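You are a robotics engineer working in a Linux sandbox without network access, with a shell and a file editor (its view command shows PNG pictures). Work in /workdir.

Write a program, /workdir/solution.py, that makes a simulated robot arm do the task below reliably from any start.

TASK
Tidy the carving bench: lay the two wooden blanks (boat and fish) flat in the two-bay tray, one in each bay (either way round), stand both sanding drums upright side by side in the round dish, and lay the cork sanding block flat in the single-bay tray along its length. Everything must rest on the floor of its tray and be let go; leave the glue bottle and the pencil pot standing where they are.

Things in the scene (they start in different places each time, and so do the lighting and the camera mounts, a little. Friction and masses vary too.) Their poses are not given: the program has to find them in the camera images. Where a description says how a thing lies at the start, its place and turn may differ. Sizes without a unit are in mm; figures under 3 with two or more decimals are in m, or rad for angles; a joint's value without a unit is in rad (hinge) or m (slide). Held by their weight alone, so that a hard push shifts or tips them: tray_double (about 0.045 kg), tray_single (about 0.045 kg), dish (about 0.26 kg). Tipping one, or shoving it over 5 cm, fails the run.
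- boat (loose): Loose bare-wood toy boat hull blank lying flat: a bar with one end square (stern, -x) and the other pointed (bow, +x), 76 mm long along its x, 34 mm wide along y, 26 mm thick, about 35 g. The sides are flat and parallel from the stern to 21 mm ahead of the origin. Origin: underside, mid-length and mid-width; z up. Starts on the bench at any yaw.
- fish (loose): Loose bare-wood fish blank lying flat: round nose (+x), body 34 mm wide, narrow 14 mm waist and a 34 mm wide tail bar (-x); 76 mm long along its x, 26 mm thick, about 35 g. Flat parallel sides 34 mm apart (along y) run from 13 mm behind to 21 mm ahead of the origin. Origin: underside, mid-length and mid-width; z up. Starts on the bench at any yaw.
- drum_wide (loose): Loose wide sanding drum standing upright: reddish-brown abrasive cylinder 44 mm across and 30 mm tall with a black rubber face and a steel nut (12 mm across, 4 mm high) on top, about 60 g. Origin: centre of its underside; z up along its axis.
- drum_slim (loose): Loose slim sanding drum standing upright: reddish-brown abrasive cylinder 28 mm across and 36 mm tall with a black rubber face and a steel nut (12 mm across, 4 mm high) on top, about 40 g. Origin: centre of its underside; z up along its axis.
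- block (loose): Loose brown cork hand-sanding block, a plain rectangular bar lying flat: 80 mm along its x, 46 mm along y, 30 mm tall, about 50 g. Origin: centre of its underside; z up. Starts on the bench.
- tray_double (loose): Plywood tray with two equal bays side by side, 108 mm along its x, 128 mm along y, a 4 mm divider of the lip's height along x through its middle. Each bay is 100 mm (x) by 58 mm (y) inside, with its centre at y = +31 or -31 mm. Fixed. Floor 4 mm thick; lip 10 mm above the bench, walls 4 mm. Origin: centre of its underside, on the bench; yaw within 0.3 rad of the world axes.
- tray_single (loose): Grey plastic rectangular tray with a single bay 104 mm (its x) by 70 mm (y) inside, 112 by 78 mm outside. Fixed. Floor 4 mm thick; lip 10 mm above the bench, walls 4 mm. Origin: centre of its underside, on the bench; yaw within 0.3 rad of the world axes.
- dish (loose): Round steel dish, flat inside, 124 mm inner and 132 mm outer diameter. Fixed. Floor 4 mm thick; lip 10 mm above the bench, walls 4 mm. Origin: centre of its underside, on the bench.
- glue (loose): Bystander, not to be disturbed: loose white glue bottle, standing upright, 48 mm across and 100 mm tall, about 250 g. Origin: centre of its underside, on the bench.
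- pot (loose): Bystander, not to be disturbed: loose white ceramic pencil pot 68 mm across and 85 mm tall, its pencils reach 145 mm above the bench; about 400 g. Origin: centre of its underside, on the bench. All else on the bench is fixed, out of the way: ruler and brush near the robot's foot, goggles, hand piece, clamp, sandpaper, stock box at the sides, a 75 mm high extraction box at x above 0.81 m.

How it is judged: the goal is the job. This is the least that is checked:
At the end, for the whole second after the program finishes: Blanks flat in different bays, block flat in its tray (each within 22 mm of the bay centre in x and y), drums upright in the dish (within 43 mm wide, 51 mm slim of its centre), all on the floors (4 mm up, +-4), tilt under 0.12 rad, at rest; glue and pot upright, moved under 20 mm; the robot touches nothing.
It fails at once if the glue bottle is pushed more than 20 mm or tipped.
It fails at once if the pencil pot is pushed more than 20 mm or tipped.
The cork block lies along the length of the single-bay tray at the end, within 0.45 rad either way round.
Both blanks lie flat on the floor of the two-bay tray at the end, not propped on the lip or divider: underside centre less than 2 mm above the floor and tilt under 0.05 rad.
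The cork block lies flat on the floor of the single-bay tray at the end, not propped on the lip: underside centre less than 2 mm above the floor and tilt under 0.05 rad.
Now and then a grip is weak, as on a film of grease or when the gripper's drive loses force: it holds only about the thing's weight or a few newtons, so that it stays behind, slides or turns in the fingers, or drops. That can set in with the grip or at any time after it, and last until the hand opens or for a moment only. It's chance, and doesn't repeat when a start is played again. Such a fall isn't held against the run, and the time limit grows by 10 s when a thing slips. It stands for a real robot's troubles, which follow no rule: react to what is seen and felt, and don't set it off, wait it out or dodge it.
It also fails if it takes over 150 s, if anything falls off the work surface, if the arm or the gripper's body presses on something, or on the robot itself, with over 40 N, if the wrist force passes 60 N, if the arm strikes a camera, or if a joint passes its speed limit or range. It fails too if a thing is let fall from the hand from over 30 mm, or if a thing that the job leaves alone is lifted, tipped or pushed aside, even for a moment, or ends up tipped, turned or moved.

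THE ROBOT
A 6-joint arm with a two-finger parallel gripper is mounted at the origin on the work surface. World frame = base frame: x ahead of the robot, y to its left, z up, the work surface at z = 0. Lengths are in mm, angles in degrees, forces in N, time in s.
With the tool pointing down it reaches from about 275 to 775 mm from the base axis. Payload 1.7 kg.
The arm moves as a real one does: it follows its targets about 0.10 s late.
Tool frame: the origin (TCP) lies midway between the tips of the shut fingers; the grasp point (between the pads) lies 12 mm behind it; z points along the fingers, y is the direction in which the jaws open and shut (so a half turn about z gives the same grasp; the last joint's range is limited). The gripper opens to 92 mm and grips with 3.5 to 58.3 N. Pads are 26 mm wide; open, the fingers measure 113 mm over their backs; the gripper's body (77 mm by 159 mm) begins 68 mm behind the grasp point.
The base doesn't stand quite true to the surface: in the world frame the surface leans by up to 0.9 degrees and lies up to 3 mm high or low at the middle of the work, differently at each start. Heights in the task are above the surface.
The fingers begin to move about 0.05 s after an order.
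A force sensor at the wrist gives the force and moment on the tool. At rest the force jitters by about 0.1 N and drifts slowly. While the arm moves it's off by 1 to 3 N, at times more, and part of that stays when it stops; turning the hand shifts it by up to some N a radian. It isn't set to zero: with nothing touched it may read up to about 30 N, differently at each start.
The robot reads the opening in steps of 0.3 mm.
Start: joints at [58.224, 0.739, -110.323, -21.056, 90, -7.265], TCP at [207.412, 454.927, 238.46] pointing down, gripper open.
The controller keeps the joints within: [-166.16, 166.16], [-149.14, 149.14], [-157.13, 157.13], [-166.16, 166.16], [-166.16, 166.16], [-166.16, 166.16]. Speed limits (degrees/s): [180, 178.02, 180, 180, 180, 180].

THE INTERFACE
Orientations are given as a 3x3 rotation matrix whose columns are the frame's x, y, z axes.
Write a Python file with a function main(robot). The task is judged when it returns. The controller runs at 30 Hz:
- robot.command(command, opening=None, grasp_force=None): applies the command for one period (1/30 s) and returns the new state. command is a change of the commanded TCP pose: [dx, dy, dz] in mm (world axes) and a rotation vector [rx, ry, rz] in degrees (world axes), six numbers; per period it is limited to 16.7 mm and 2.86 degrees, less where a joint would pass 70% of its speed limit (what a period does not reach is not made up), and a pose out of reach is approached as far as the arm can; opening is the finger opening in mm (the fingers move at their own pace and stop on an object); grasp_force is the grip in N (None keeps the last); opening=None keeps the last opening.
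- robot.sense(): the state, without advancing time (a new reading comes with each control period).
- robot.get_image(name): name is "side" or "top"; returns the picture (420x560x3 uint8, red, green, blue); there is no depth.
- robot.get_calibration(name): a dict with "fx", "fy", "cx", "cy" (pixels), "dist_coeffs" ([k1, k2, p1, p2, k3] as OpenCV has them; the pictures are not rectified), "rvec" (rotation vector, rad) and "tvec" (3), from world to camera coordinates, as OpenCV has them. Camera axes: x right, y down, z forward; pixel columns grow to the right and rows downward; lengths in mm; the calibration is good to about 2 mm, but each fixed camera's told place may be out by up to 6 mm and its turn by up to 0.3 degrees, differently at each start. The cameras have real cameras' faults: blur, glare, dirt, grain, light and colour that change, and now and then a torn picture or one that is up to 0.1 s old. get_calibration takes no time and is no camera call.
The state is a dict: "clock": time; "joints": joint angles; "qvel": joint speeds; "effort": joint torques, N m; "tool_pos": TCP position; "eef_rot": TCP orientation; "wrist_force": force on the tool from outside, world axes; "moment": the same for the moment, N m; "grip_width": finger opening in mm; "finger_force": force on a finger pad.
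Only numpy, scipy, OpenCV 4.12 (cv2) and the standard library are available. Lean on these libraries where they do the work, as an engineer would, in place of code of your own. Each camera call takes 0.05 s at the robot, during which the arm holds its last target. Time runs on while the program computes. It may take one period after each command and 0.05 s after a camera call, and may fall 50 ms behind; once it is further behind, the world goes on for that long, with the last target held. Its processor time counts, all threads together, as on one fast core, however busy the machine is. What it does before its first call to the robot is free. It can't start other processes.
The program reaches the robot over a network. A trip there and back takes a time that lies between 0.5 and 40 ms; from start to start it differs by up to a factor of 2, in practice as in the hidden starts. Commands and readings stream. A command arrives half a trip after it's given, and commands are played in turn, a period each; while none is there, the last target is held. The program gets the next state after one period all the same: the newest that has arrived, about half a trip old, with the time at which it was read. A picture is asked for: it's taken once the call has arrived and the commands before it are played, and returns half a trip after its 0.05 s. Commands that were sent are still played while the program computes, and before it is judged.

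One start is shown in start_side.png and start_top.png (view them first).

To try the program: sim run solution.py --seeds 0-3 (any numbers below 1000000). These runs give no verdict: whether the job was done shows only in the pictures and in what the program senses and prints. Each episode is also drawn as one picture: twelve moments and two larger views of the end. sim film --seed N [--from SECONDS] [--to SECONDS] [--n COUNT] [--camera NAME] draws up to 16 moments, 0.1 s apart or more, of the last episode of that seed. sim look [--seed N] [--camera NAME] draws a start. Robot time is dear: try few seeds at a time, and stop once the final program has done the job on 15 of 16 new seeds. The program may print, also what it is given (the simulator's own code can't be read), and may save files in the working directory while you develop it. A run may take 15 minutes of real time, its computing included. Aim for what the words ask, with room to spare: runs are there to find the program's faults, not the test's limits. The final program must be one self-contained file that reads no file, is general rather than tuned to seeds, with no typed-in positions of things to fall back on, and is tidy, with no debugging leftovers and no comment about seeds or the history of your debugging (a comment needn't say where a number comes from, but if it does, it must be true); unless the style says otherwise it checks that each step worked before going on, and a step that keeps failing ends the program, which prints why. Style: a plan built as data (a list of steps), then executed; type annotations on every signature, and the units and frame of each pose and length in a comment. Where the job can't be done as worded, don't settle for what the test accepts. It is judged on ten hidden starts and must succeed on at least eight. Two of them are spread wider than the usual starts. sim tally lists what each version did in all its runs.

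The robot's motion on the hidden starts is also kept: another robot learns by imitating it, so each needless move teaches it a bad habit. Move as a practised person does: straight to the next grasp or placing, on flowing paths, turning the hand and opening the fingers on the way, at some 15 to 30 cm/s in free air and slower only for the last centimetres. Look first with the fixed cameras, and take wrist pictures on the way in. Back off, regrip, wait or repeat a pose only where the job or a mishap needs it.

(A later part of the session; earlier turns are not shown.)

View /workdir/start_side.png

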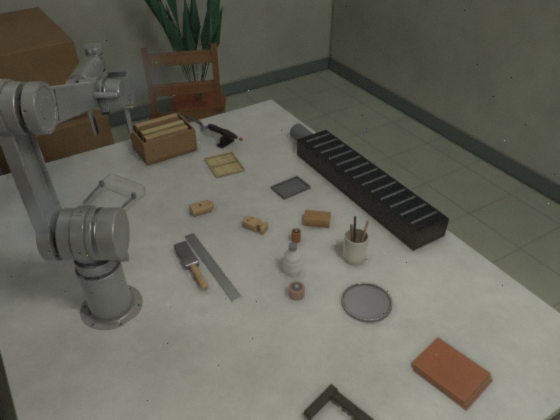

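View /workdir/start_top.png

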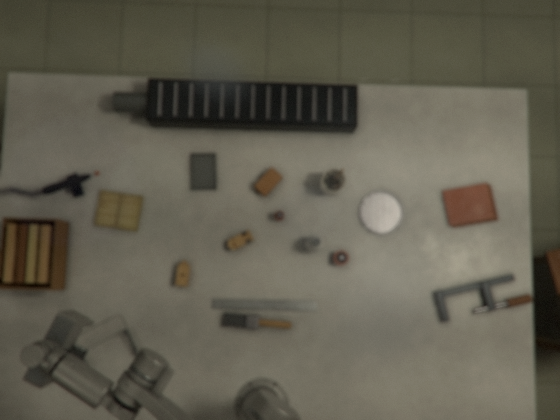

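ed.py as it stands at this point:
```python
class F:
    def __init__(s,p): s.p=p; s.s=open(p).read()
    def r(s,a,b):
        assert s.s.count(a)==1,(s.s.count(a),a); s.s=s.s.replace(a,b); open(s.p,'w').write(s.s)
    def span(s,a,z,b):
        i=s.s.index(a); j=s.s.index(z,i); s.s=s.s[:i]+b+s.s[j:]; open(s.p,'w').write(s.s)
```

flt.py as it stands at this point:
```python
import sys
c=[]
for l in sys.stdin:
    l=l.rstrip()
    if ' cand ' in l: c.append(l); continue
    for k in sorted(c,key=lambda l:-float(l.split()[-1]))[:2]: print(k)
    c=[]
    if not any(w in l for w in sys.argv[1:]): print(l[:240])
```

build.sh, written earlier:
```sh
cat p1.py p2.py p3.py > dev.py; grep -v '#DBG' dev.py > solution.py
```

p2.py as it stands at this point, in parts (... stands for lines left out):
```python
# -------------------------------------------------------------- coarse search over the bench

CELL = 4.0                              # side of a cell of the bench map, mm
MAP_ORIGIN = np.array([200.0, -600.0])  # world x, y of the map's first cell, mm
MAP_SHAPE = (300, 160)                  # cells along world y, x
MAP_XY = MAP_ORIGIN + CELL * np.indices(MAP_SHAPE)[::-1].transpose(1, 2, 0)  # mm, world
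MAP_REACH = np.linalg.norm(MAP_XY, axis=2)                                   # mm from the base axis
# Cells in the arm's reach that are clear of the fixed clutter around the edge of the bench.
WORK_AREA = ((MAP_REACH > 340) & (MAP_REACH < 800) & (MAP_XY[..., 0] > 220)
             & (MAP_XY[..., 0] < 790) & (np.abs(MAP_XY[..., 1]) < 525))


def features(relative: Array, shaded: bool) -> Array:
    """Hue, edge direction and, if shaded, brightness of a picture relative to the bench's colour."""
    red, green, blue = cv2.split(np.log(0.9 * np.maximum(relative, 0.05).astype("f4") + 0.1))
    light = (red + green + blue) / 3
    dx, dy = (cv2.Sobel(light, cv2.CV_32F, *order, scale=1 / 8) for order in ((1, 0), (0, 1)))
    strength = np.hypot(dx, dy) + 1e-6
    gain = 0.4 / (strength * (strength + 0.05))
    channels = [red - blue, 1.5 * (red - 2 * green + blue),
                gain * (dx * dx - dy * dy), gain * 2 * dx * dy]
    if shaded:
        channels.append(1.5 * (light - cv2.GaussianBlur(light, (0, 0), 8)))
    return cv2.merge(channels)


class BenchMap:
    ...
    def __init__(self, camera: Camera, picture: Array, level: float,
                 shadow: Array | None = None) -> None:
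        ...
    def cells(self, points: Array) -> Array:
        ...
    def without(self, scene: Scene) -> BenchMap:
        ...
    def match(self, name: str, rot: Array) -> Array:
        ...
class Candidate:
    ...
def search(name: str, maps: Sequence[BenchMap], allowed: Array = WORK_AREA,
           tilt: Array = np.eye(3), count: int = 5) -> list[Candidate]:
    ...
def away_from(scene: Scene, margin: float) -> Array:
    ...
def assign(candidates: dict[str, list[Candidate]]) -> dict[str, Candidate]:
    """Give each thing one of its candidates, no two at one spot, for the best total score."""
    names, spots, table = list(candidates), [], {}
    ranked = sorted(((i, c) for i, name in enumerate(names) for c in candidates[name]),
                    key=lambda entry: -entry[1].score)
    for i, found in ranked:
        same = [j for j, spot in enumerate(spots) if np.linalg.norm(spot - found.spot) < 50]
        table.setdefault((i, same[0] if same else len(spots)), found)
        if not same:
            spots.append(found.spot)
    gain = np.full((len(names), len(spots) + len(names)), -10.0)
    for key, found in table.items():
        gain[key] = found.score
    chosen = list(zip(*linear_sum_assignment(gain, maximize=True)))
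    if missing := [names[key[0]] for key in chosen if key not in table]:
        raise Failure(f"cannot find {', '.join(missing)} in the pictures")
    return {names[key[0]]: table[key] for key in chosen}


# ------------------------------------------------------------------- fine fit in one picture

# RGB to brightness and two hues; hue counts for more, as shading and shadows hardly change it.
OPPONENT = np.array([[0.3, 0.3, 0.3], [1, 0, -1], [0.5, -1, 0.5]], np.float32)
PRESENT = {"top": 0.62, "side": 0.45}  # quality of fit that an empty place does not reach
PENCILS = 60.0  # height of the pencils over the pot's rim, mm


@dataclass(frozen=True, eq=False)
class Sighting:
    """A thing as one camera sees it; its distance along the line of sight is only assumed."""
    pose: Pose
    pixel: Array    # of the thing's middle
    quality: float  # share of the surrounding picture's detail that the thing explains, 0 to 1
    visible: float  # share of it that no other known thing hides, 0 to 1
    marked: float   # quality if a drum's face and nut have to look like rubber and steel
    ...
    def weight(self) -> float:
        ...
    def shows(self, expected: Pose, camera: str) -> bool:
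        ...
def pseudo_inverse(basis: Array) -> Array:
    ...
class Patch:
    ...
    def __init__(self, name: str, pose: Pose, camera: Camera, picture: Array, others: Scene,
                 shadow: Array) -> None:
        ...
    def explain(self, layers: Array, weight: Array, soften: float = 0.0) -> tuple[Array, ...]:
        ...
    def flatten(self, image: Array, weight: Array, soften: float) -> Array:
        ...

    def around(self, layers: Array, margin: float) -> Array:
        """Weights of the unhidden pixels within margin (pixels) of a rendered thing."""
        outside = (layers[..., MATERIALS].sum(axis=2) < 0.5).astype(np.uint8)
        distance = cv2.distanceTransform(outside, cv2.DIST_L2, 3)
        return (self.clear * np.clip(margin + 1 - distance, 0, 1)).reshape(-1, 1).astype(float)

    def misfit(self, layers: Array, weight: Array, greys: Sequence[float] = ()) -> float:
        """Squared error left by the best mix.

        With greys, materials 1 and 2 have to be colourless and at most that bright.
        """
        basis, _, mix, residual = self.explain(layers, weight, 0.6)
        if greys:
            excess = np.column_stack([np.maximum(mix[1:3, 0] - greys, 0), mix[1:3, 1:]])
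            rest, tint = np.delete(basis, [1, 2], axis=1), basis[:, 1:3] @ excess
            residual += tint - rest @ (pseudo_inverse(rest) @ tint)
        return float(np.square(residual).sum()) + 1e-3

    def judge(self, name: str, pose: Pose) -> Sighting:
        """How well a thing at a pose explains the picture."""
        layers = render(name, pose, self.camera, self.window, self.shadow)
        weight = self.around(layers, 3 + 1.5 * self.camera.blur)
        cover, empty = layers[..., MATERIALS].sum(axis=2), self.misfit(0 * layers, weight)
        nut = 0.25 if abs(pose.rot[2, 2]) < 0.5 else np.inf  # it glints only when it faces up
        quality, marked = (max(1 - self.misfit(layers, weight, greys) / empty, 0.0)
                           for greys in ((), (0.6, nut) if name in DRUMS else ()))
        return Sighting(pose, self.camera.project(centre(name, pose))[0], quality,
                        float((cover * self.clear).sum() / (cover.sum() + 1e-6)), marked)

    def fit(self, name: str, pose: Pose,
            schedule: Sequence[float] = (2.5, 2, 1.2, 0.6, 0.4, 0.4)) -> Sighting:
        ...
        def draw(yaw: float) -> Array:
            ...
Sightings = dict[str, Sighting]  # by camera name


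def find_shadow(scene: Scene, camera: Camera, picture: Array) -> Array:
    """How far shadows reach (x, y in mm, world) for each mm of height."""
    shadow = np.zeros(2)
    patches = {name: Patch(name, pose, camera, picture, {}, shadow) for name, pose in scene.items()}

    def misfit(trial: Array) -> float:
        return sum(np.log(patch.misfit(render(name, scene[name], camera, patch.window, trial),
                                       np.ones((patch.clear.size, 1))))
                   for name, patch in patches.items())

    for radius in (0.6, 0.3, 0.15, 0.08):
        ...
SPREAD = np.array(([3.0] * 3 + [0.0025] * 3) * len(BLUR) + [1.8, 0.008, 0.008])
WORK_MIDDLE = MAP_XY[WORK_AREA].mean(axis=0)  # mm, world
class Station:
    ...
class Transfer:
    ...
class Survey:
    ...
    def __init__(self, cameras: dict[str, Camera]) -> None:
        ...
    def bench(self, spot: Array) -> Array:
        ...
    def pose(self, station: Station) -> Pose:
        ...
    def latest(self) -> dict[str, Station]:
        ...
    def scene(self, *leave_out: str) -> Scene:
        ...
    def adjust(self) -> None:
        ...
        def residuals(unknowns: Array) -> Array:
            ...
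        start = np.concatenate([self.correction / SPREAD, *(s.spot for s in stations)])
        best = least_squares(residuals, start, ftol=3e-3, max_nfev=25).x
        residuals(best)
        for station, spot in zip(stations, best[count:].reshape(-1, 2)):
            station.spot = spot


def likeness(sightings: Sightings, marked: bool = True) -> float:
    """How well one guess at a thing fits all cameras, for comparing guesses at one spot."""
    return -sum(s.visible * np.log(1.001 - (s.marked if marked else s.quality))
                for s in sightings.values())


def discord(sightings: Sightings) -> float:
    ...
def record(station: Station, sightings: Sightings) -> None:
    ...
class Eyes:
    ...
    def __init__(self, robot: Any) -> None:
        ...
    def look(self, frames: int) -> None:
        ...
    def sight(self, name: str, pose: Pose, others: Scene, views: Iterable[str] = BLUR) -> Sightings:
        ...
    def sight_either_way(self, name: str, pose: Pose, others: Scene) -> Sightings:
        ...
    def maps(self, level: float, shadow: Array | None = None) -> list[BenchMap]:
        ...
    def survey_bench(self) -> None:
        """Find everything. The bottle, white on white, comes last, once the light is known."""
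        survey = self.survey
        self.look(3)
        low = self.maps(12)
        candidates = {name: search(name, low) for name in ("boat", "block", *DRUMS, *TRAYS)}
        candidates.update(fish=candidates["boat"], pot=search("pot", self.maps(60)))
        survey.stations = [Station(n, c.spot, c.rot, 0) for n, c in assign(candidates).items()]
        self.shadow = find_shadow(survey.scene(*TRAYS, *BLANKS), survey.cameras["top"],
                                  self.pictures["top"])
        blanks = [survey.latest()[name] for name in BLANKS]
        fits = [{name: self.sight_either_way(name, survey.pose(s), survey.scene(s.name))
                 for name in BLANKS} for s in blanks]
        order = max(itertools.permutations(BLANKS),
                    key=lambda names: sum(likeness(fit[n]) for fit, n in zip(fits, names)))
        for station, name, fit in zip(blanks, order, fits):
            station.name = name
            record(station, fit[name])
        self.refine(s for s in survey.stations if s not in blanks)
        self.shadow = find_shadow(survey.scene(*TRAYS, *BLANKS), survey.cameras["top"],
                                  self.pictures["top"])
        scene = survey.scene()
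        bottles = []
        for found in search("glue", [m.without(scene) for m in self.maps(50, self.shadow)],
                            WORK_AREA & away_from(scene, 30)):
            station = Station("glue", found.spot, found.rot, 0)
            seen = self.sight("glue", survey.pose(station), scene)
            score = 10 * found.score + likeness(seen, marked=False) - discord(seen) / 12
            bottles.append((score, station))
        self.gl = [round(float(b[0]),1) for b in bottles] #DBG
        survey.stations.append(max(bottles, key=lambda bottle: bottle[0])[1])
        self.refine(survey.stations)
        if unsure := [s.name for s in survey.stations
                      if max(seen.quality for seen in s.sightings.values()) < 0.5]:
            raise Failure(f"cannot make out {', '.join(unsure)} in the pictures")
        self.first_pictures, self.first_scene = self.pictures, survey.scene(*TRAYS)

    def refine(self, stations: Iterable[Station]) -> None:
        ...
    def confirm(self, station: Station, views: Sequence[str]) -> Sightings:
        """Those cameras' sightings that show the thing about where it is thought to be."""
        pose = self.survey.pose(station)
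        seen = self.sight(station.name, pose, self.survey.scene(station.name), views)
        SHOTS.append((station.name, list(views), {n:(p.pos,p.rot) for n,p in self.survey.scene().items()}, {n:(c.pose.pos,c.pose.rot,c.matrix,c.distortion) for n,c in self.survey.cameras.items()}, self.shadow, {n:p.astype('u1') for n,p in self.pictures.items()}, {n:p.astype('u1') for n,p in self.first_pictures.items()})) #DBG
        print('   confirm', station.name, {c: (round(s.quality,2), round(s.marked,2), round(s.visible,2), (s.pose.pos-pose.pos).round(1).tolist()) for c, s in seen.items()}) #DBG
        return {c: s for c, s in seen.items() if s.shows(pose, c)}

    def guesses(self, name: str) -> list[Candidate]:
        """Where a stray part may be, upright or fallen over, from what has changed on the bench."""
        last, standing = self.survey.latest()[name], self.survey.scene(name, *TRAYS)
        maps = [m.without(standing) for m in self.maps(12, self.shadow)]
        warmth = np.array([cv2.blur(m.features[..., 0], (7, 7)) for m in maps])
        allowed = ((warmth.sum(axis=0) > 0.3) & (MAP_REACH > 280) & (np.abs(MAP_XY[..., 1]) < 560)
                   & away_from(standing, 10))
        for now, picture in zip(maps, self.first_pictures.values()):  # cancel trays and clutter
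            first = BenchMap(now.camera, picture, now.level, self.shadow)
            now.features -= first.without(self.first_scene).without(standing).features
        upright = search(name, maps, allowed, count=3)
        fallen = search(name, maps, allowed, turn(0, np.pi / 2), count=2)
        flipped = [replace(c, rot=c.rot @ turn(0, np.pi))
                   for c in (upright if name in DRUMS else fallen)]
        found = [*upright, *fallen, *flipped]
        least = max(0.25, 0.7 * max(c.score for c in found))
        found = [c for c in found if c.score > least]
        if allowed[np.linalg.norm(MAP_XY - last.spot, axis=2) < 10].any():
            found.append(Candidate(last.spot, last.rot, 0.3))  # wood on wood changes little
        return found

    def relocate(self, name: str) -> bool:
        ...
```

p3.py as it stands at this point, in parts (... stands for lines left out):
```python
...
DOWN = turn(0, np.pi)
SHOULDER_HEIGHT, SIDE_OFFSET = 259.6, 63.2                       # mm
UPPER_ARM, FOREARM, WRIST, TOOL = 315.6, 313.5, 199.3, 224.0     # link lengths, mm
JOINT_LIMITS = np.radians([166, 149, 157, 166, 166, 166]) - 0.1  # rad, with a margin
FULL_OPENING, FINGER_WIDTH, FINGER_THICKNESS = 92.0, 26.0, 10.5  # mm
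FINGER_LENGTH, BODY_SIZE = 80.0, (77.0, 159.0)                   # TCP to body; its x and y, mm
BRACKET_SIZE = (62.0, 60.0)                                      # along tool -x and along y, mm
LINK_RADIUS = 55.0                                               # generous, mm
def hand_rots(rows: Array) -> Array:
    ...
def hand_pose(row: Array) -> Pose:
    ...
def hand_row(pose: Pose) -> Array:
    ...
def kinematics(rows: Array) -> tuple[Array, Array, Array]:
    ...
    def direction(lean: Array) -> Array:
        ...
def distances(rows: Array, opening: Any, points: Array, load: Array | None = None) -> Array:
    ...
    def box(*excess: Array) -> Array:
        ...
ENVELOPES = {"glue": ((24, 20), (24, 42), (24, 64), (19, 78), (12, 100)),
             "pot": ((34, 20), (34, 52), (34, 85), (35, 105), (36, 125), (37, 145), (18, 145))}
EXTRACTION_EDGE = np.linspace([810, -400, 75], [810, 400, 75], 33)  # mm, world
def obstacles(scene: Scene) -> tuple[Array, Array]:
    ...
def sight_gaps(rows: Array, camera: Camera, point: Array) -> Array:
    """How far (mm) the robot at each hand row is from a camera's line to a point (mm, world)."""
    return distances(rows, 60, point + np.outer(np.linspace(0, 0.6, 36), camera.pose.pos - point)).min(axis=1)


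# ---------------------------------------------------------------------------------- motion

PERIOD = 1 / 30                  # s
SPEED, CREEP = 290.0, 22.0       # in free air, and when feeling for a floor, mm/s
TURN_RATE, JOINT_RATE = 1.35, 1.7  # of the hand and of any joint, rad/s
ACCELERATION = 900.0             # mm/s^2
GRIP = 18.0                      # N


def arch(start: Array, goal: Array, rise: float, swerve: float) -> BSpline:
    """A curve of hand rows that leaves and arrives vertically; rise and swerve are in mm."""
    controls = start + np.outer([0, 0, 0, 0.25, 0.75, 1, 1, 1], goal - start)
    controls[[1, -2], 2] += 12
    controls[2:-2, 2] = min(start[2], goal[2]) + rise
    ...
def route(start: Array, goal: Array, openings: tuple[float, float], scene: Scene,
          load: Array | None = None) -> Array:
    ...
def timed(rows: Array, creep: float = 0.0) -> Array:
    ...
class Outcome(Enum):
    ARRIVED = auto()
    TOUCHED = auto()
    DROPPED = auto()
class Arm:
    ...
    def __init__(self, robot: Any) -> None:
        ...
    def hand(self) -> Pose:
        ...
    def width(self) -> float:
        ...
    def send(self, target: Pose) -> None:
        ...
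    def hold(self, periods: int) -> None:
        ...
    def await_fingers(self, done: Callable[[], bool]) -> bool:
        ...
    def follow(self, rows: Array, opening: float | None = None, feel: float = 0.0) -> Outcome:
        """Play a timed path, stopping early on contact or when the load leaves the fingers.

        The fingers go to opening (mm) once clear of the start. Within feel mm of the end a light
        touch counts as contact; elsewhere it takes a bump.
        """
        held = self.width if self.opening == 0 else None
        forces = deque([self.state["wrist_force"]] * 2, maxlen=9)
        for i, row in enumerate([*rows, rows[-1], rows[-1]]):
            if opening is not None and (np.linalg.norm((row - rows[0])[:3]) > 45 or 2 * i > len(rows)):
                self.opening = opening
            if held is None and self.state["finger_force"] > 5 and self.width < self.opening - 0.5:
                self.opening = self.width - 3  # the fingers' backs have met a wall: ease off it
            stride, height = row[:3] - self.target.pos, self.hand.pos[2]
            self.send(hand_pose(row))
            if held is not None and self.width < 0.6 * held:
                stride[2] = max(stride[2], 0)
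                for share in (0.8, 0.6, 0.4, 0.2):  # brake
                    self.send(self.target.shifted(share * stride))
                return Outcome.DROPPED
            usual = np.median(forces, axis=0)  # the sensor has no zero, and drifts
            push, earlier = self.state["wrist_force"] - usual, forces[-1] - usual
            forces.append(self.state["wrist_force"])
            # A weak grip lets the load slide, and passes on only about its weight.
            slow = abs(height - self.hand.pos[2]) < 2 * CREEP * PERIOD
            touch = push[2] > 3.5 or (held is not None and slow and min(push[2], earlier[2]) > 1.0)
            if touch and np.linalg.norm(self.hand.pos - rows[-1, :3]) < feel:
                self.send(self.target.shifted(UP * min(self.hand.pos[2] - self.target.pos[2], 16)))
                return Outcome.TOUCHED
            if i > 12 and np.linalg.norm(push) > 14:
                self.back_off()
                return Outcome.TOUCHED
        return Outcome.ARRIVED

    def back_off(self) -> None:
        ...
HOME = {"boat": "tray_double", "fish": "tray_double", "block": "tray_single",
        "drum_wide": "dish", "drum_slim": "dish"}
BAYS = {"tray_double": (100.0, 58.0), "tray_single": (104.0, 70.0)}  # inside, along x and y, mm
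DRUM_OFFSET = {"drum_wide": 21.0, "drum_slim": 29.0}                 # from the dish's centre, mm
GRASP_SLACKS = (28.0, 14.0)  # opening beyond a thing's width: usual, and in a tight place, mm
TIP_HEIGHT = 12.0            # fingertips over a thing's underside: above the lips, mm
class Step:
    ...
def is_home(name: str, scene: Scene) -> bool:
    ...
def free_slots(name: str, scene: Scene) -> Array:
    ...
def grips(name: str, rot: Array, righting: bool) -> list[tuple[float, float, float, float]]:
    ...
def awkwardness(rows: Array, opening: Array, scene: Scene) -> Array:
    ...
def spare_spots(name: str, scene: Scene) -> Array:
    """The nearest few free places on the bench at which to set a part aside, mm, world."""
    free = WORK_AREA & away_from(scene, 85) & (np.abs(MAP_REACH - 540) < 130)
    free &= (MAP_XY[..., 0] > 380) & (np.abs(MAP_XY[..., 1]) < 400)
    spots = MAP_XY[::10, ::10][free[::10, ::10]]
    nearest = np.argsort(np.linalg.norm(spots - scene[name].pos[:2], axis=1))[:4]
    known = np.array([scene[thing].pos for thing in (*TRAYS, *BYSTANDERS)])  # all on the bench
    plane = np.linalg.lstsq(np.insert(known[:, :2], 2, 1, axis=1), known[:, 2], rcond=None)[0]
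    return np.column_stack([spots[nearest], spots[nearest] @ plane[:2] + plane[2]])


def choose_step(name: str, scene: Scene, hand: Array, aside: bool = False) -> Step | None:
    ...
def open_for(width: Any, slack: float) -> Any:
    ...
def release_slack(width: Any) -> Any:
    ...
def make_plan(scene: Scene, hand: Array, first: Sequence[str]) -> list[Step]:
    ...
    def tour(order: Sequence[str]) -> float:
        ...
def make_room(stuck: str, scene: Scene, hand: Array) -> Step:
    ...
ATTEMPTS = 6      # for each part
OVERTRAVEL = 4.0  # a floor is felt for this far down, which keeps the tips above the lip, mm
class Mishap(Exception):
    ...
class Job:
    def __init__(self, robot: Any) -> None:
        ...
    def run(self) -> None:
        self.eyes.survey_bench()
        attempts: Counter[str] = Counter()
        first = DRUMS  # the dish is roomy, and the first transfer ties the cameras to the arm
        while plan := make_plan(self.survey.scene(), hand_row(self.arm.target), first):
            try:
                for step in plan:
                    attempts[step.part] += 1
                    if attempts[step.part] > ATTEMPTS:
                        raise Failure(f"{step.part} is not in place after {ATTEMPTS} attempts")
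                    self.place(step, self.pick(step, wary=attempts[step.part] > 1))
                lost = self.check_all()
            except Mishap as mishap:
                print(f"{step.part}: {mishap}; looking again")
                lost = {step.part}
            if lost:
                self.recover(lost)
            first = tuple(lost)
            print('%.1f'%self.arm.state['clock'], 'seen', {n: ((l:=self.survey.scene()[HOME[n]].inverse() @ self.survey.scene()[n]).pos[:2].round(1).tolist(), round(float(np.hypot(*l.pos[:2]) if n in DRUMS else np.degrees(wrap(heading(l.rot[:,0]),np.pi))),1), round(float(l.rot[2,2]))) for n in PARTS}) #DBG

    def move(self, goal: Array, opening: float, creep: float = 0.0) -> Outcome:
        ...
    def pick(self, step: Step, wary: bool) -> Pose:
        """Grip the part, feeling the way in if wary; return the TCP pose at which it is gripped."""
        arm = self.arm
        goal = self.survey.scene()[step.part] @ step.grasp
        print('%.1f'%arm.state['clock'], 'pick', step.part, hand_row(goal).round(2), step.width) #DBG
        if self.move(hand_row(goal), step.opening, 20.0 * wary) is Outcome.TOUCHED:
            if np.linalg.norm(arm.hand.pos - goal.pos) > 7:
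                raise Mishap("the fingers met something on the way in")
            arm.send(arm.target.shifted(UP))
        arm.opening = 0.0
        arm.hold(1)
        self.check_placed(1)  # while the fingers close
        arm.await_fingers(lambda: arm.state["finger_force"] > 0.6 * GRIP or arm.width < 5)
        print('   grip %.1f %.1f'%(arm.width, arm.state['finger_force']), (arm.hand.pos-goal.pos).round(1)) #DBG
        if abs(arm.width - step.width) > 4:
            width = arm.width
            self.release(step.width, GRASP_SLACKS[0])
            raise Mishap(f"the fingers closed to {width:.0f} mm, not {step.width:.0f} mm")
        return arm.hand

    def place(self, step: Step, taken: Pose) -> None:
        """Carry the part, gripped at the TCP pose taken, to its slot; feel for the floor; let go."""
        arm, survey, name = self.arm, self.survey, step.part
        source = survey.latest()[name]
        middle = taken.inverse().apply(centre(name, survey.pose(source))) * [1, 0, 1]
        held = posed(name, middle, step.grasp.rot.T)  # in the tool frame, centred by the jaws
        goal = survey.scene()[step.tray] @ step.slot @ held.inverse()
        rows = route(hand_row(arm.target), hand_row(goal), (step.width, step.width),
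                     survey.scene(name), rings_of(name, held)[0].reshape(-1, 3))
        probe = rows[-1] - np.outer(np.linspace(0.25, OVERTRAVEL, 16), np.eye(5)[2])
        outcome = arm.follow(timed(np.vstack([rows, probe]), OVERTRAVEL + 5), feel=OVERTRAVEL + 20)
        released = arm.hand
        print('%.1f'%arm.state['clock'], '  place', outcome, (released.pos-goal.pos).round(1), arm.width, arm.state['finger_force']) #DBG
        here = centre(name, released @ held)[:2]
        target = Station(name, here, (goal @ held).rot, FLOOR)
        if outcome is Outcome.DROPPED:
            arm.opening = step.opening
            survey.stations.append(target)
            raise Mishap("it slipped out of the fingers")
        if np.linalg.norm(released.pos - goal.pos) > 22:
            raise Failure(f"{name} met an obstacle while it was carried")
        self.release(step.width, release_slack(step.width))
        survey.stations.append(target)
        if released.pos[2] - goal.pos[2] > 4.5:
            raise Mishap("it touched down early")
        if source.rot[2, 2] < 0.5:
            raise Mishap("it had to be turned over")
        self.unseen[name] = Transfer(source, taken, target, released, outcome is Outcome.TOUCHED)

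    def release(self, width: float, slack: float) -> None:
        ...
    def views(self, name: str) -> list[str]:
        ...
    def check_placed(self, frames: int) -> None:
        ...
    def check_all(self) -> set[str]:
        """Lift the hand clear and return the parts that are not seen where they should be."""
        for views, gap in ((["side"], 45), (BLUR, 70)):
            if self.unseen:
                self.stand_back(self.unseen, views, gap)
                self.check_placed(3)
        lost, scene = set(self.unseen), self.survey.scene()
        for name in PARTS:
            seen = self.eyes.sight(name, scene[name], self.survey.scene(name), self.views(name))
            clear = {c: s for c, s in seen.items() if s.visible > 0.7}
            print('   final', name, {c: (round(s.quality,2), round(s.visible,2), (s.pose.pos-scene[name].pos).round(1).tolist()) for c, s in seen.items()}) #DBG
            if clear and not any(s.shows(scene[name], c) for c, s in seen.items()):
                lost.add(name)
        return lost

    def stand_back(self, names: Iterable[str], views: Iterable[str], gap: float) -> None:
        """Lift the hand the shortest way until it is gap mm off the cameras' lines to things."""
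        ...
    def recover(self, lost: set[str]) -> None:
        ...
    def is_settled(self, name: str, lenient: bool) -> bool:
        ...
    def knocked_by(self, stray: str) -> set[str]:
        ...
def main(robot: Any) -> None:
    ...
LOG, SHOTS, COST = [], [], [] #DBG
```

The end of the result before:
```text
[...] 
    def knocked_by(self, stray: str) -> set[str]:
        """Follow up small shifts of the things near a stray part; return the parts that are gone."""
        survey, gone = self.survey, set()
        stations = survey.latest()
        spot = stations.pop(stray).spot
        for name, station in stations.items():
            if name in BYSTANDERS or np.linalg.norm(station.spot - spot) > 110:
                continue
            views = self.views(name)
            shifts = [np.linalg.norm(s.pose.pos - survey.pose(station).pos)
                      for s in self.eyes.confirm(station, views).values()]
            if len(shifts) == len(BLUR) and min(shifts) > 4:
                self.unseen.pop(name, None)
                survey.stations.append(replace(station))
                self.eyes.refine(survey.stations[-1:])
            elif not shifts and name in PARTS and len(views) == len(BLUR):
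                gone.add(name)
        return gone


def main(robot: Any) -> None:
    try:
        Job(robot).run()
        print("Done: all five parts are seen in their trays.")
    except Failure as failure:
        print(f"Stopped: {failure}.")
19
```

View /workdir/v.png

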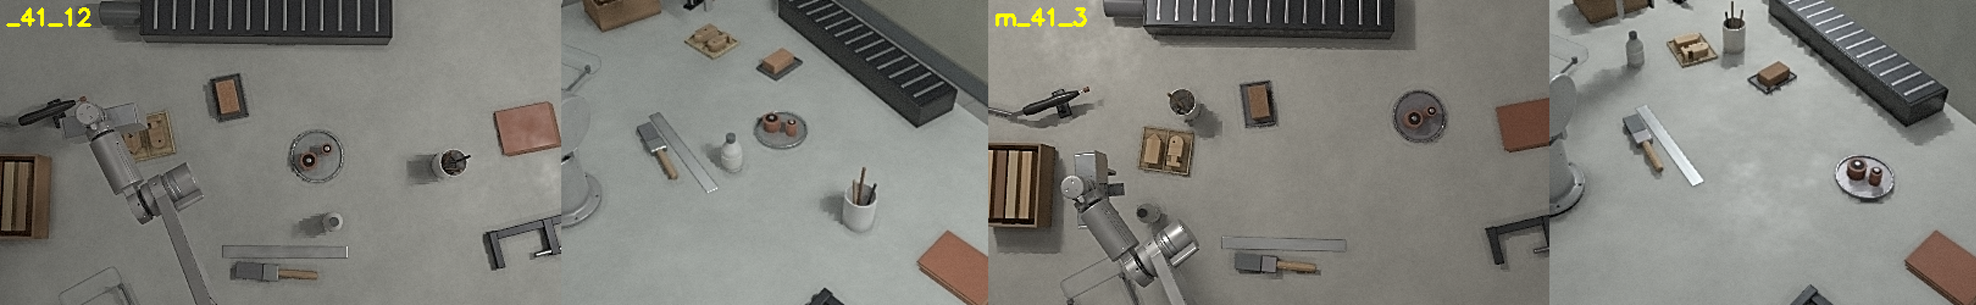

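```bash
cd /workdir; python3 - <<'E'
from ed import F
f=F('p2.py')
f.span("    def misfit(","    def judge(",'''    def misfit(self, layers: Array, weight: Array, darker: Sequence[float] = (),
               colourless: bool = False) -> float:
        """Squared error left by the best mix.

        Materials 1 and 2 can be held to being darker than material 0 by so much, and colourless.
        """
        basis, _, mix, residual = self.explain(layers, weight, 0.6)
        if darker:
            excess = np.column_stack([np.maximum(mix[1:3, 0] - mix[0, 0] + darker, 0),
                                      colourless * mix[1:3, 1:]])
            rest, tint = np.delete(basis, [1, 2], axis=1), basis[:, 1:3] @ excess
            residual += tint - rest @ (pseudo_inverse(rest) @ tint)
        return float(np.square(residual).sum()) + 1e-3

''')
f.span("        nut = 0.25","        return Sighting(pose",'''        nut = 0.2 if abs(pose.rot[2, 2]) < 0.5 else -np.inf  # facing up, it may glint
        darker = (0.0, nut) if name in DRUMS else (0.15, 0.0) if name in BLANKS else ()
        quality = max(1 - self.misfit(layers, weight) / empty, 0.0)
        marked = max(1 - self.misfit(layers, weight, darker, name in DRUMS) / empty, 0.0)
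''')
f.r("quality if a drum's face and nut have to look like rubber and steel","quality if its marks (hole, eye, rubber face, nut) have to look like such")
f.r("def likeness(sightings: Sightings, marked: bool = True)","def likeness(sightings: Sightings)")
f.r("np.log(1.001 - (s.marked if marked else s.quality))\n                for","np.log(1.001 - s.marked) for")
f.r("likeness(seen, marked=False)","likeness(seen)")
f.r("np.array([200.0, -600.0])","np.array([136.0, -600.0])");f.r("(300, 160) ","(300, 176) ")
f.span("# Cells in the arm's reach","\n\n\ndef features",'''MAP_X, MAP_ASIDE = MAP_XY[..., 0], np.abs(MAP_XY[..., 1])                    # x and |y|, mm, world
# Cells in the arm's reach, less the fixed clutter at the bench's edges and at the robot's foot.
WORK_AREA = ((MAP_REACH > 290) & (MAP_REACH < 800) & (MAP_X > 190) & (MAP_X < 790)
             & (MAP_ASIDE < 528) & ((MAP_X > 325) | (MAP_ASIDE > 185)))''')
f.r("(np.abs(MAP_XY[..., 1]) < 560)","(MAP_ASIDE < 560)")
f.r('''        survey = self.survey
        self.look(3)
''','''        survey = self.survey
        self.look(3)
''')
f.r("    def guesses(",'''    def has_toppled(self, name: str, upright: Sighting) -> bool:
        """Whether a fallen drum fits the side picture clearly better than the upright one does."""
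        foot, others = self.survey.scene()[name].pos, self.survey.scene(name)
        fallen = (resting(name, foot, turn(2, yaw) @ turn(0, np.pi / 2))
                  for yaw in np.arange(8) * np.pi / 4)
        best = max(self.sight(name, pose, others, ["side"])["side"].marked for pose in fallen)
        print('   toppled?', name, round(upright.marked,2), round(best,2)) #DBG
        return 1 - best < 0.7 * (1 - upright.marked)

    def guesses(''')
f=F('p3.py')
f.r('''                lost.add(name)
        return lost
''','''                lost.add(name)
            elif name in DRUMS and "side" in clear and self.eyes.has_toppled(name, clear["side"]):
                lost.add(name)
        return lost
''')
f.r('arm.state["finger_force"] > 0.6 * GRIP or','arm.state["finger_force"] > 1 and arm.width < step.width + 4\n                          or')
f.r("feel=OVERTRAVEL + 20)","feel=OVERTRAVEL + 26)");f.r("goal.pos) > 22:","goal.pos) > 28:")
f.r("            touch = push[2] > 3.5 or (held is not None and slow and min(push[2], earlier[2]) > 1.0)\n","            light = held is not None and min(push[2], earlier[2]) > 1.0\n            touch = push[2] > 5 or (slow and (push[2] > 3 or light))\n")
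f.r("it had to be turned over","it had fallen over")
f.r("(MAP_XY[..., 0] > 380) & (np.abs(MAP_XY[..., 1]) < 400)","(MAP_X > 380) & (MAP_ASIDE < 400)")
f.r('''        self.eyes.survey_bench()
''','''        try:
            self.eyes.survey_bench()
        except Failure as failure:
            print(f"{failure}; looking again")
            self.eyes.survey_bench()
''')
f.span("PERIOD = 1 / 30","\n\ndef arch",'''PERIOD = 1 / 30                    # s
SPEED, CREEP = 290.0, 22.0         # in free air, and when feeling for a floor, mm/s
TURN_RATE, JOINT_RATE = 1.35, 1.7  # of the hand and of any joint, rad/s
ACCELERATION = 900.0               # mm/s^2
GRIP = 18.0                        # N
''')
E
sh build.sh; export OPENBLAS_NUM_THREADS=1; cp data/scenes.pkl data/scenes_old.pkl; python3 t2.py | sed 's/boat.*|glue/glue/'; python3 - <<'E'
import pickle,numpy as np,glob
a,b=[pickle.load(open('data/%s.pkl'%n,'rb')) for n in('scenes','scenes_old')]
print('changed',[(i,n,round(np.linalg.norm(a[i][n][0]-b[i][n][0]))) for i in range(28) for n in a[i] if np.linalg.norm(a[i][n][0]-b[i][n][0])>3 or abs(a[i][n][1]-b[i][n][1]).max()>.1])
for f in glob.glob('data/log*.pkl'):
    L=pickle.load(open(f,'rb'))[0];F=np.array([s['wrist_force'][2] for s,_,_ in L]);z=np.array([s['tool_pos'][2] for s,_,_ in L]);sl=[];fa=[]
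    for i in range(10,len(L)-3):
        u=np.median(F[i-9:i]);d=z[i-1]-z[i]
        if z[i]<45 and d>.3 and F[i:i+3].max()-u<4:
            if L[i][2]==0 and d<1.47: sl.append(min(F[i],F[i-1])-u)
            else: fa.append(F[i]-u)
    print(f,np.sort(sl)[-3:].round(2),np.sort(fa)[-2:].round(2))
E
awk 'length>100 {print FILENAME": "FNR": "$0}' p?.py | grep -v DBG
```

```text
0 2.6s glue 90 88 0.2|pot 95 84 0.5 [10.9, 2.7, 2.9, 3.5, 0.9]
1 2.7s glue 85 84 3.9|pot 94 79 0.1 [8.8, 4.2, 3.3, 1.9, 1.2]
2 2.5s glue 92 93 0.6|pot 95 85 0.5 [12.2, 6.7, 5.1, 2.1, 1.9]
3 2.7s glue 92 87 0.8|pot 95 86 0.4 [10.8, 4.5, 5.1, 4.6, 2.7]
4 2.8s glue 89 82 0.5|pot 90 70 0.7 [9.0, 5.4, 3.0, 3.6, 4.5]
5 2.7s glue 95 92 0.1|pot 91 78 0.4 [12.4, 3.8, 6.8, 3.8, 4.0]
6 2.5s glue 83 82 0.3|pot 89 38 3.5 [8.4, 4.2, 1.0, 3.7, 1.6]
7 2.6s glue 93 89 0.4|pot 97 84 0.4 [10.8, 4.3, 3.7, 3.5, 2.9]
8 2.9s glue 97 83 0.4|pot 96 72 0.5 [11.8, 4.7, 2.6, 4.5, 3.0]
9 2.6s glue 94 88 0.1|pot 89 83 0.3 [12.4, 4.3, 3.9, 4.9, 4.0]
10 2.8s glue 95 84 0.7|pot 89 55 0.6 [9.3, 4.2, 2.5, 3.2, 3.3]
11 2.8s glue 87 70 0.6|pot 93 71 0.8 [8.0, 3.3, 3.4, 2.4, 1.8]
12 2.8s glue 97 87 0.8|pot 95 70 0.3 [12.1, 4.4, 2.2, 2.9, 2.2]
13 2.7s glue 94 94 1.0|pot 94 85 0.4 [12.7, 7.0, 4.6, 3.0, 3.7]
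14 2.7s glue 89 81 0.4|pot 93 75 0.2 [7.9, 2.6, 2.7, 2.1, 1.2]
15 2.8s glue 98 89 0.6|pot 96 86 0.2 [13.1, 4.8, 4.2, 1.3, 2.5]
16 2.7s glue 88 80 1.0|pot 91 62 0.6 [9.1, 3.8, 4.0, 5.0, 2.0]
17 2.9s glue 91 94 0.5|pot 94 52 1.4 [12.2, 3.9, 3.2, 0.5, 2.4]
18 2.7s glue 78 83 1.4|pot 91 73 0.5 [8.0, 4.5, 4.0, 0.5, 3.2]
19 2.8s glue 97 79 0.3|pot 92 65 0.7 [9.8, 3.8, 2.7, 1.3, 2.6]
20 2.7s glue 96 76 0.7|pot 94 68 0.8 [9.5, 3.8, 2.0, 2.2, 2.6]
21 2.8s glue 95 90 1.2|pot 96 74 0.3 [12.0, 3.7, 5.4, 3.0, 3.7]
22 2.7s glue 95 89 0.6|pot 94 89 0.4 [12.2, 4.0, 3.9, 5.4, 4.2]
23 2.6s glue 84 84 0.8|pot 95 83 0.1 [9.6, 3.8, 1.6, 2.7, 0.7]
24 2.3s glue 97 92 0.3|pot 93 83 0.1 [12.6, 7.0, 7.4, 3.7, 2.7]
25 2.5s glue 87 77 0.1|pot 93 75 0.2 [9.2, 4.2, 2.3, 2.9, 2.1]
26 2.2s glue 86 80 1.4|pot 90 32 4.6 [8.3, 2.3, 1.9, 4.0, 1.5]
27 2.3s glue 97 89 0.5|pot 94 83 0.2 [12.2, 3.9, 4.3, 3.7, 2.0]
changed [(14, 'glue', 8)]
data/log6681.pkl [0.47 0.48 0.51] [0.34 0.35]
data/log13662.pkl [0.44 0.45 0.49] [0.51 0.54]
data/log15217.pkl [0.74 1.64 1.67] [0.63 1.29]
data/log9184.pkl [0.49 0.6  0.6 ] [0.73 0.79]
data/log4523000.pkl [0.5  0.92 0.95] [0.51 0.63]
data/log4523001.pkl [0.34 0.34 0.36] [0.45 0.75]
data/log4523.pkl [0.61 0.64 0.68] [0.57 0.63]
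data/log4431.pkl [0.53 0.59 0.7 ] [0.49 0.51]
data/log9149.pkl [0.39 0.48 0.53] [0.45 0.66]
data/log8857.pkl [0.5  0.53 0.63] [0.46 0.53]
p1.py: 189:     return cv2.pointPolygonTest(MODELS[name].solids[0].outline.astype("f4"), tuple(local), False) > 0
p2.py: 15:     """Hue, edge direction and, if shaded, brightness of a picture relative to the bench's colour."""
p2.py: 80:             found = cv2.matchTemplate(energy[band], cv2.dilate(cover, np.ones((9, 9))), cv2.TM_CCORR)
p2.py: 118:                    > min(MODELS[name].size[:2]) / 2 + margin for name, pose in scene.items()], axis=0)
p2.py: 190:             span = camera.project(np.vstack([corners(other, there), there.pos + UP * 145 * (other == "pot")]))
p2.py: 274:             for change in (-np.gradient(layers, axis=1), -np.gradient(layers, axis=0), after - before):
p2.py: 349:         return np.append(spot[:2], self.correction[-3] + self.correction[-2:] @ (spot[:2] - WORK_MIDDLE))
p3.py: 59:     underside = np.array([[BODY_SIZE[0] / 2, 0, -FINGER_LENGTH], [-BRACKET_SIZE[0], 0, -FINGER_LENGTH]])
p3.py: 91:         square = cdist(start, points, "sqeuclidean") - along ** 2 + (along - along.clip(0, length)) ** 2
p3.py: 123:     return distances(rows, 60, point + np.outer(np.linspace(0, 0.6, 36), camera.pose.pos - point)).min(axis=1)
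p3.py: 160:     lengths = [np.linalg.norm(np.diff(curve(share)[:, :3], axis=0), axis=1).sum() for curve in curves]
p3.py: 186:     bend = np.linalg.norm(np.gradient(np.gradient(rows[:, :3], along, axis=0), along, axis=0), axis=1)
p3.py: 253:             if opening is not None and (np.linalg.norm((row - rows[0])[:3]) > 45 or 2 * i > len(rows)):
p3.py: 325:         return DRUM_OFFSET[name] * (-taken[0][None] / np.linalg.norm(taken[0]) if taken else circle(1, 6))
p3.py: 386:         handicap = 500 * abs(lean) + 5 * (GRASP_SLACKS[0] - slack)  # like all costs, as mm of travel
p3.py: 400:                 yaws = np.array([-np.pi, np.pi]) / 2 - heading(righted[:, 2]) + heading(spots[0]) - 0.1
p3.py: 412:                   + 8 * np.abs(places[:, 3]) + 0.3 * np.linalg.norm((places - picks)[:, :3], axis=1))
p3.py: 535:         """Carry the part, gripped at the TCP pose taken, to its slot; feel for the floor; let go."""
p3.py: 646:         """Follow up small shifts of the things near a stray part; return the parts that are gone."""
```

```bash
cd /workdir; python3 - <<'E'
from ed import F
f=F('p1.py')
f.r('    return cv2.pointPolygonTest(MODELS[name].solids[0].outline.astype("f4"), tuple','    outline = MODELS[name].solids[0].outline.astype(np.float32)\n    return cv2.pointPolygonTest(outline, tuple')
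f=F('p2.py')
f.r("brightness of a picture relative to the bench's colour.","brightness of a picture relative to the bench's.")
f.r("            found = cv2.matchTemplate(energy[band], cv2.dilate(cover, np.ones((9, 9))), cv2.TM_CCORR)","            mask = cv2.dilate(cover, np.ones((9, 9)))\n            found = cv2.matchTemplate(energy[band], mask, cv2.TM_CCORR)")
f.r(" / 2 + margin for name, pose"," / 2 + margin\n                   for name, pose")
f.r('''            span = camera.project(np.vstack([corners(other, there), there.pos + UP * 145 * (other == "pot")]))''','''            box = corners(other, there)
            span = camera.project(np.vstack([box, box + UP * PENCILS * (other == "pot")]))''')
f.r("axis=0), after - before):","axis=0),\n                           after - before):")
f.r("        return np.append(spot[:2], self.correction[-3] + self.correction[-2:] @ (spot[:2] - WORK_MIDDLE))","        return np.append(spot, self.correction[-3] + self.correction[-2:] @ (spot - WORK_MIDDLE))")
f=F('p3.py')
f.r("0, -FINGER_LENGTH], [-BRACKET","0, -FINGER_LENGTH],  # mm, tool frame\n                          [-BRACKET")
f.r('''        square = cdist(start, points, "sqeuclidean") - along ** 2 + (along - along.clip(0, length)) ** 2''','''        beyond = along - along.clip(0, length)
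        square = cdist(start, points, "sqeuclidean") - along ** 2 + beyond ** 2''')
f.r("    return distances(rows, 60, point + np.outer(np.linspace(0, 0.6, 36), camera.pose.pos - point)).min(axis=1)","    line = point + np.outer(np.linspace(0, 0.6, 36), camera.pose.pos - point)\n    return distances(rows, 60, line).min(axis=1)")
f.r(".sum() for curve in curves]",".sum()\n               for curve in curves]")
f.r("    bend = np.linalg.norm(np.gradient(np.gradient(rows[:, :3], along, axis=0), along, axis=0), axis=1)","    tangent = np.gradient(rows[:, :3], along, axis=0)\n    bend = np.linalg.norm(np.gradient(tangent, along, axis=0), axis=1)")
f.r("            if opening is not None and (np.linalg.norm((row - rows[0])[:3]) > 45 or 2 * i > len(rows)):","            under_way = np.linalg.norm((row - rows[0])[:3]) > 45 or 2 * i > len(rows)\n            if opening is not None and under_way:")
f.r("        return DRUM_OFFSET[name] * (-taken[0][None] / np.linalg.norm(taken[0]) if taken else circle(1, 6))","        directions = -taken[0][None] / np.linalg.norm(taken[0]) if taken else circle(1, 6)\n        return DRUM_OFFSET[name] * directions")
f.r("# like all costs, as mm of travel","# costs are in mm of travel")
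f.r("                yaws = np.array([-np.pi, np.pi]) / 2 - heading(righted[:, 2]) + heading(spots[0]) - 0.1","                arm_heading = heading(spots[0]) - SIDE_OFFSET / np.hypot(*spots[0][:2])\n                yaws = arm_heading - heading(righted[:, 2]) + np.array([-np.pi, np.pi]) / 2")
f.r("np.abs(places[:, 3]) + 0.3 *","np.abs(places[:, 3])\n                  + 0.3 *")
f.r("to its slot; feel for the floor; let go.","to its slot and set it down by feel.")
f.r("Follow up small shifts of the things near a stray part; return the parts that are gone.","Follow up small shifts of things near a stray part; return the parts that are gone.")
E
sh build.sh; awk 'length>100' solution.py; sim run dev.py --seeds 13,21,22,27 | python3 flt.py confirm ' grip '
```

```text
seed 13: ran (31.72 s, 2.3 s of it while the program computed)
  peaks (forces smoothed over 0.04 s; joint_speed as a share of its limit): {'wrist_N': 12.24, 'joint_speed': 0.44}
  printed:
    0.0 pick drum_wide [ 418.22 -186.93   12.2     1.05   -0.  ] 44.0
    7.3   place Outcome.TOUCHED [ 0.5 -0.4 -0.1] 43.674 18.048798143863678
    7.4 pick drum_slim [ 320.29 -321.31   13.07    1.05   -0.  ] 28.0
    11.2   place Outcome.TOUCHED [ 0.5 -0.5  0.1] 27.609999999999996 18.03059220314026
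    11.3 pick boat [452.21 -98.76  12.     1.48  -0.  ] 34.0
    16.7   place Outcome.TOUCHED [ 0.7 -0.   1.1] 33.885 17.99142211675644
    16.8 pick fish [305.83 319.99  14.48  -0.76  -0.  ] 34.0
    21.2   place Outcome.TOUCHED [0.8 0.7 0.4] 33.885 17.981191277503967
    21.3 pick block [5.5139e+02 2.7236e+02 1.4280e+01 2.2000e-01 2.1000e-01] 46.0
    26.0   place Outcome.TOUCHED [ 1.3 -1.1 -0.2] 45.681999999999995 18.007839918136597
       final boat {'top': (0.88, 1.0, [0.8, 0.9, 0.1])}
       final fish {'top': (0.71, 1.0, [1.6, 1.8, 0.1])}
       final drum_wide {'top': (0.95, 1.0, [1.4, -0.7, 0.1]), 'side': (0.95, 1.0, [0.5, -0.3, -0.0])}
       toppled? drum_wide 0.92 0.77
       final drum_slim {'top': (0.93, 1.0, [0.3, 1.3, 0.0]), 'side': (0.96, 1.0, [-0.3, -0.1, -0.3])}
       toppled? drum_slim 0.94 0.81
       final block {'top': (0.78, 1.0, [-0.9, -0.3, -0.1]), 'side': (0.72, 0.44, [1.6, -0.8, 0.1])}
    29.5 seen {'boat': ([0.5, -27.5], 0.0, 1), 'fish': ([2.9, 32.4], 0.0, 1), 'drum_wide': ([-9.2, 17.0], 19.3, 1), 'drum_slim': ([16.3, -24.5], 29.4, 1), 'block': ([-0.2, -1.3], 0.0, 1)}
    Done: all five parts are seen in their trays.
    log 701
seed 21: ran (35.31 s, 2.33 s of it while the program computed)
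  peaks (forces smoothed over 0.04 s; joint_speed as a share of its limit): {'wrist_N': 14.98, 'joint_speed': 0.54}
  printed:
    0.0 pick drum_wide [ 380.78 -336.2    13.95    1.05   -0.  ] 44.0
    9.7   place Outcome.TOUCHED [ 1.5  0.8 -1.5] 43.674 18.021754324436188
    9.8 pick boat [479.39 109.86  11.09   0.57  -0.  ] 34.0
    13.9   place Outcome.TOUCHED [-0.4  0.3 -2.6] 33.885 18.000439703464508
    14.0 pick drum_slim [ 504.24 -249.16   13.56   -0.     -0.  ] 28.0
    19.4   place Outcome.TOUCHED [ 0.3  0.1 -0.8] 27.609999999999996 17.993266582489014
    19.5 pick fish [426.36 381.92  11.16  -1.16  -0.  ] 34.0
    25.5   place Outcome.TOUCHED [1.3 0.1 0.5] 33.885 18.019981384277344
    25.6 pick block [ 5.0423e+02 -4.3562e+02  1.7850e+01 -1.5600e+00 -4.2000e-01] 46.0
    31.6   place Outcome.TOUCHED [ 0.8 -0.   0.2] 45.681999999999995 17.96073853969574
       final boat {'top': (0.31, 1.0, [0.4, 0.8, 0.0]), 'side': (0.71, 0.98, [1.7, -1.3, -0.2])}
       final fish {'top': (0.79, 1.0, [0.8, 0.2, 0.1]), 'side': (0.73, 1.0, [0.6, -0.4, -0.1])}
       final drum_wide {'top': (0.96, 1.0, [0.9, 0.5, 0.1]), 'side': (0.89, 1.0, [1.6, 0.4, 1.3])}
       toppled? drum_wide 0.84 0.69
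       final drum_slim {'top': (0.96, 1.0, [0.6, 1.3, 0.0]), 'side': (0.95, 0.58, [0.5, -1.0, -0.6])}
       final block {'side': (0.88, 1.0, [-0.6, -0.5, -0.9])}
    33.2 seen {'boat': ([-2.1, 35.3], 0.0, 1), 'fish': ([2.3, -30.2], 0.0, 1), 'drum_wide': ([-8.2, -14.8], 17.0, 1), 'drum_slim': ([15.9, 28.0], 32.2, 1), 'block': ([-0.7, -0.7], 0.0, 1)}
    Done: all five parts are seen in their trays.
    log 9369
seed 22: ran (30.67 s, 2.16 s of it while the program computed)
  peaks (forces smoothed over 0.04 s; joint_speed as a share of its limit): {'wrist_N': 14.42, 'joint_speed': 0.44}
  printed:
    0.0 pick drum_wide [415.76  80.92  12.02   1.05  -0.  ] 44.0
    7.2   place Outcome.TOUCHED [ 1.4 -0.1 -0.2] 43.422999999999995 18.044765889644623
    7.3 pick drum_slim [460.7   22.62  12.04   1.05  -0.  ] 28.0
    11.8   place Outcome.TOUCHED [ 1.4 -0.2 -0. ] 27.609999999999996 18.04005056619644
    11.9 pick block [620.51  44.92  12.11   2.36  -0.  ] 46.0
    17.1   place Outcome.TOUCHED [ 1.5 -0.2  3. ] 45.681999999999995 18.00490379333496
    17.2 pick fish [ 408.6  -225.12   12.08    1.5    -0.  ] 34.0
    23.0   place Outcome.TOUCHED [ 0.6  1.2 -1. ] 33.885 17.95931786298752
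    23.1 pick boat [429.97 389.2   11.07   1.09  -0.  ] 34.0
    27.3   place Outcome.TOUCHED [ 1.2  0.9 -0.1] 33.885 17.994978725910187
       final boat {'side': (0.8, 0.9, [-1.8, 0.5, -0.6])}
       final fish {'side': (0.78, 1.0, [-0.0, -0.1, -0.1])}
       final drum_wide {'top': (0.96, 1.0, [-0.1, -1.1, -0.0]), 'side': (0.95, 1.0, [0.3, 0.4, 0.6])}
       toppled? drum_wide 0.95 0.88
       final drum_slim {'top': (0.91, 1.0, [-0.2, -1.1, -0.0]), 'side': (0.95, 1.0, [-0.5, 0.4, 0.1])}
       toppled? drum_slim 0.94 0.86
       final block {'top': (0.82, 1.0, [0.6, 0.5, 0.1]), 'side': (0.86, 1.0, [-0.2, -0.0, -0.2])}
    28.4 seen {'boat': ([-0.4, 32.6], 0.0, 1), 'fish': ([2.2, -29.7], 0.0, 1), 'drum_wide': ([-10.9, 17.6], 20.7, 1), 'drum_slim': ([14.6, -26.0], 29.8, 1), 'block': ([1.7, -1.3], 0.0, 1)}
    Done: all five parts are seen in their trays.
    log 7764
seed 27: ran (30.22 s, 2.23 s of it while the program computed)
  peaks (forces smoothed over 0.04 s; joint_speed as a share of its limit): {'wrist_N': 13.54, 'joint_speed': 0.51}
  printed:
    0.0 pick drum_wide [402.61 232.51  13.15   1.05  -0.  ] 44.0
    6.2   place Outcome.TOUCHED [ 0.2  0.1 -1.6] 43.674 8.02182286977768
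    6.3 pick fish [ 506.58 -132.76   11.16    1.49   -0.  ] 34.0
    12.3   place Outcome.TOUCHED [ 0.6 -0.4  2.9] 33.885 17.99097329378128
    12.4 pick block [ 6.7126e+02 -4.7700e+00  1.2320e+01 -2.9000e-01 -0.0000e+00] 46.0
    16.4   place Outcome.TOUCHED [ 0.3 -0.4 -0.2] 45.681999999999995 17.998919785022736
    16.5 pick boat [ 4.4121e+02 -2.3024e+02  1.2620e+01  3.4000e-01 -4.2000e-01] 34.0
    22.4   place Outcome.TOUCHED [ 0.8  0.1 -0.7] 33.885 18.001230988465977
    22.4 pick drum_slim [495.56 106.26  13.86   1.05  -0.  ] 28.0
    27.1   place Outcome.TOUCHED [1.5 0.9 0. ] 27.609999999999996 17.999036014080048
       final boat {'top': (0.86, 1.0, [3.7, -0.2, 0.3]), 'side': (0.94, 0.82, [0.6, -0.8, -0.4])}
       final fish {'top': (0.9, 1.0, [0.3, -1.2, 0.0]), 'side': (0.82, 1.0, [1.4, -1.2, -0.4])}
       final drum_wide {'side': (0.92, 1.0, [0.5, 0.2, 0.5])}
       toppled? drum_wide 0.81 0.75
       final drum_slim {'side': (0.98, 0.54, [-0.5, -0.8, -1.2])}
       final block {'top': (0.95, 1.0, [0.9, -0.1, 0.1]), 'side': (0.92, 1.0, [-0.2, -0.4, -0.5])}
    28.2 seen {'boat': ([2.4, 31.0], 0.0, 1), 'fish': ([3.2, -30.6], 0.0, 1), 'drum_wide': ([-9.4, -18.4], 20.7, 1), 'drum_slim': ([15.8, 25.7], 30.1, 1), 'block': ([-0.3, -2.2], 0.0, 1)}
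    Done: all five parts are seen in their trays.
    log 11411
seed 13 drawn, picture: /workdir/pics/film_45_13.png
seed 21 drawn, picture: /workdir/pics/film_45_21.png
seed 22 drawn, picture: /workdir/pics/film_45_22.png
seed 27 drawn, picture: /workdir/pics/film_45_27.png
4 run
```

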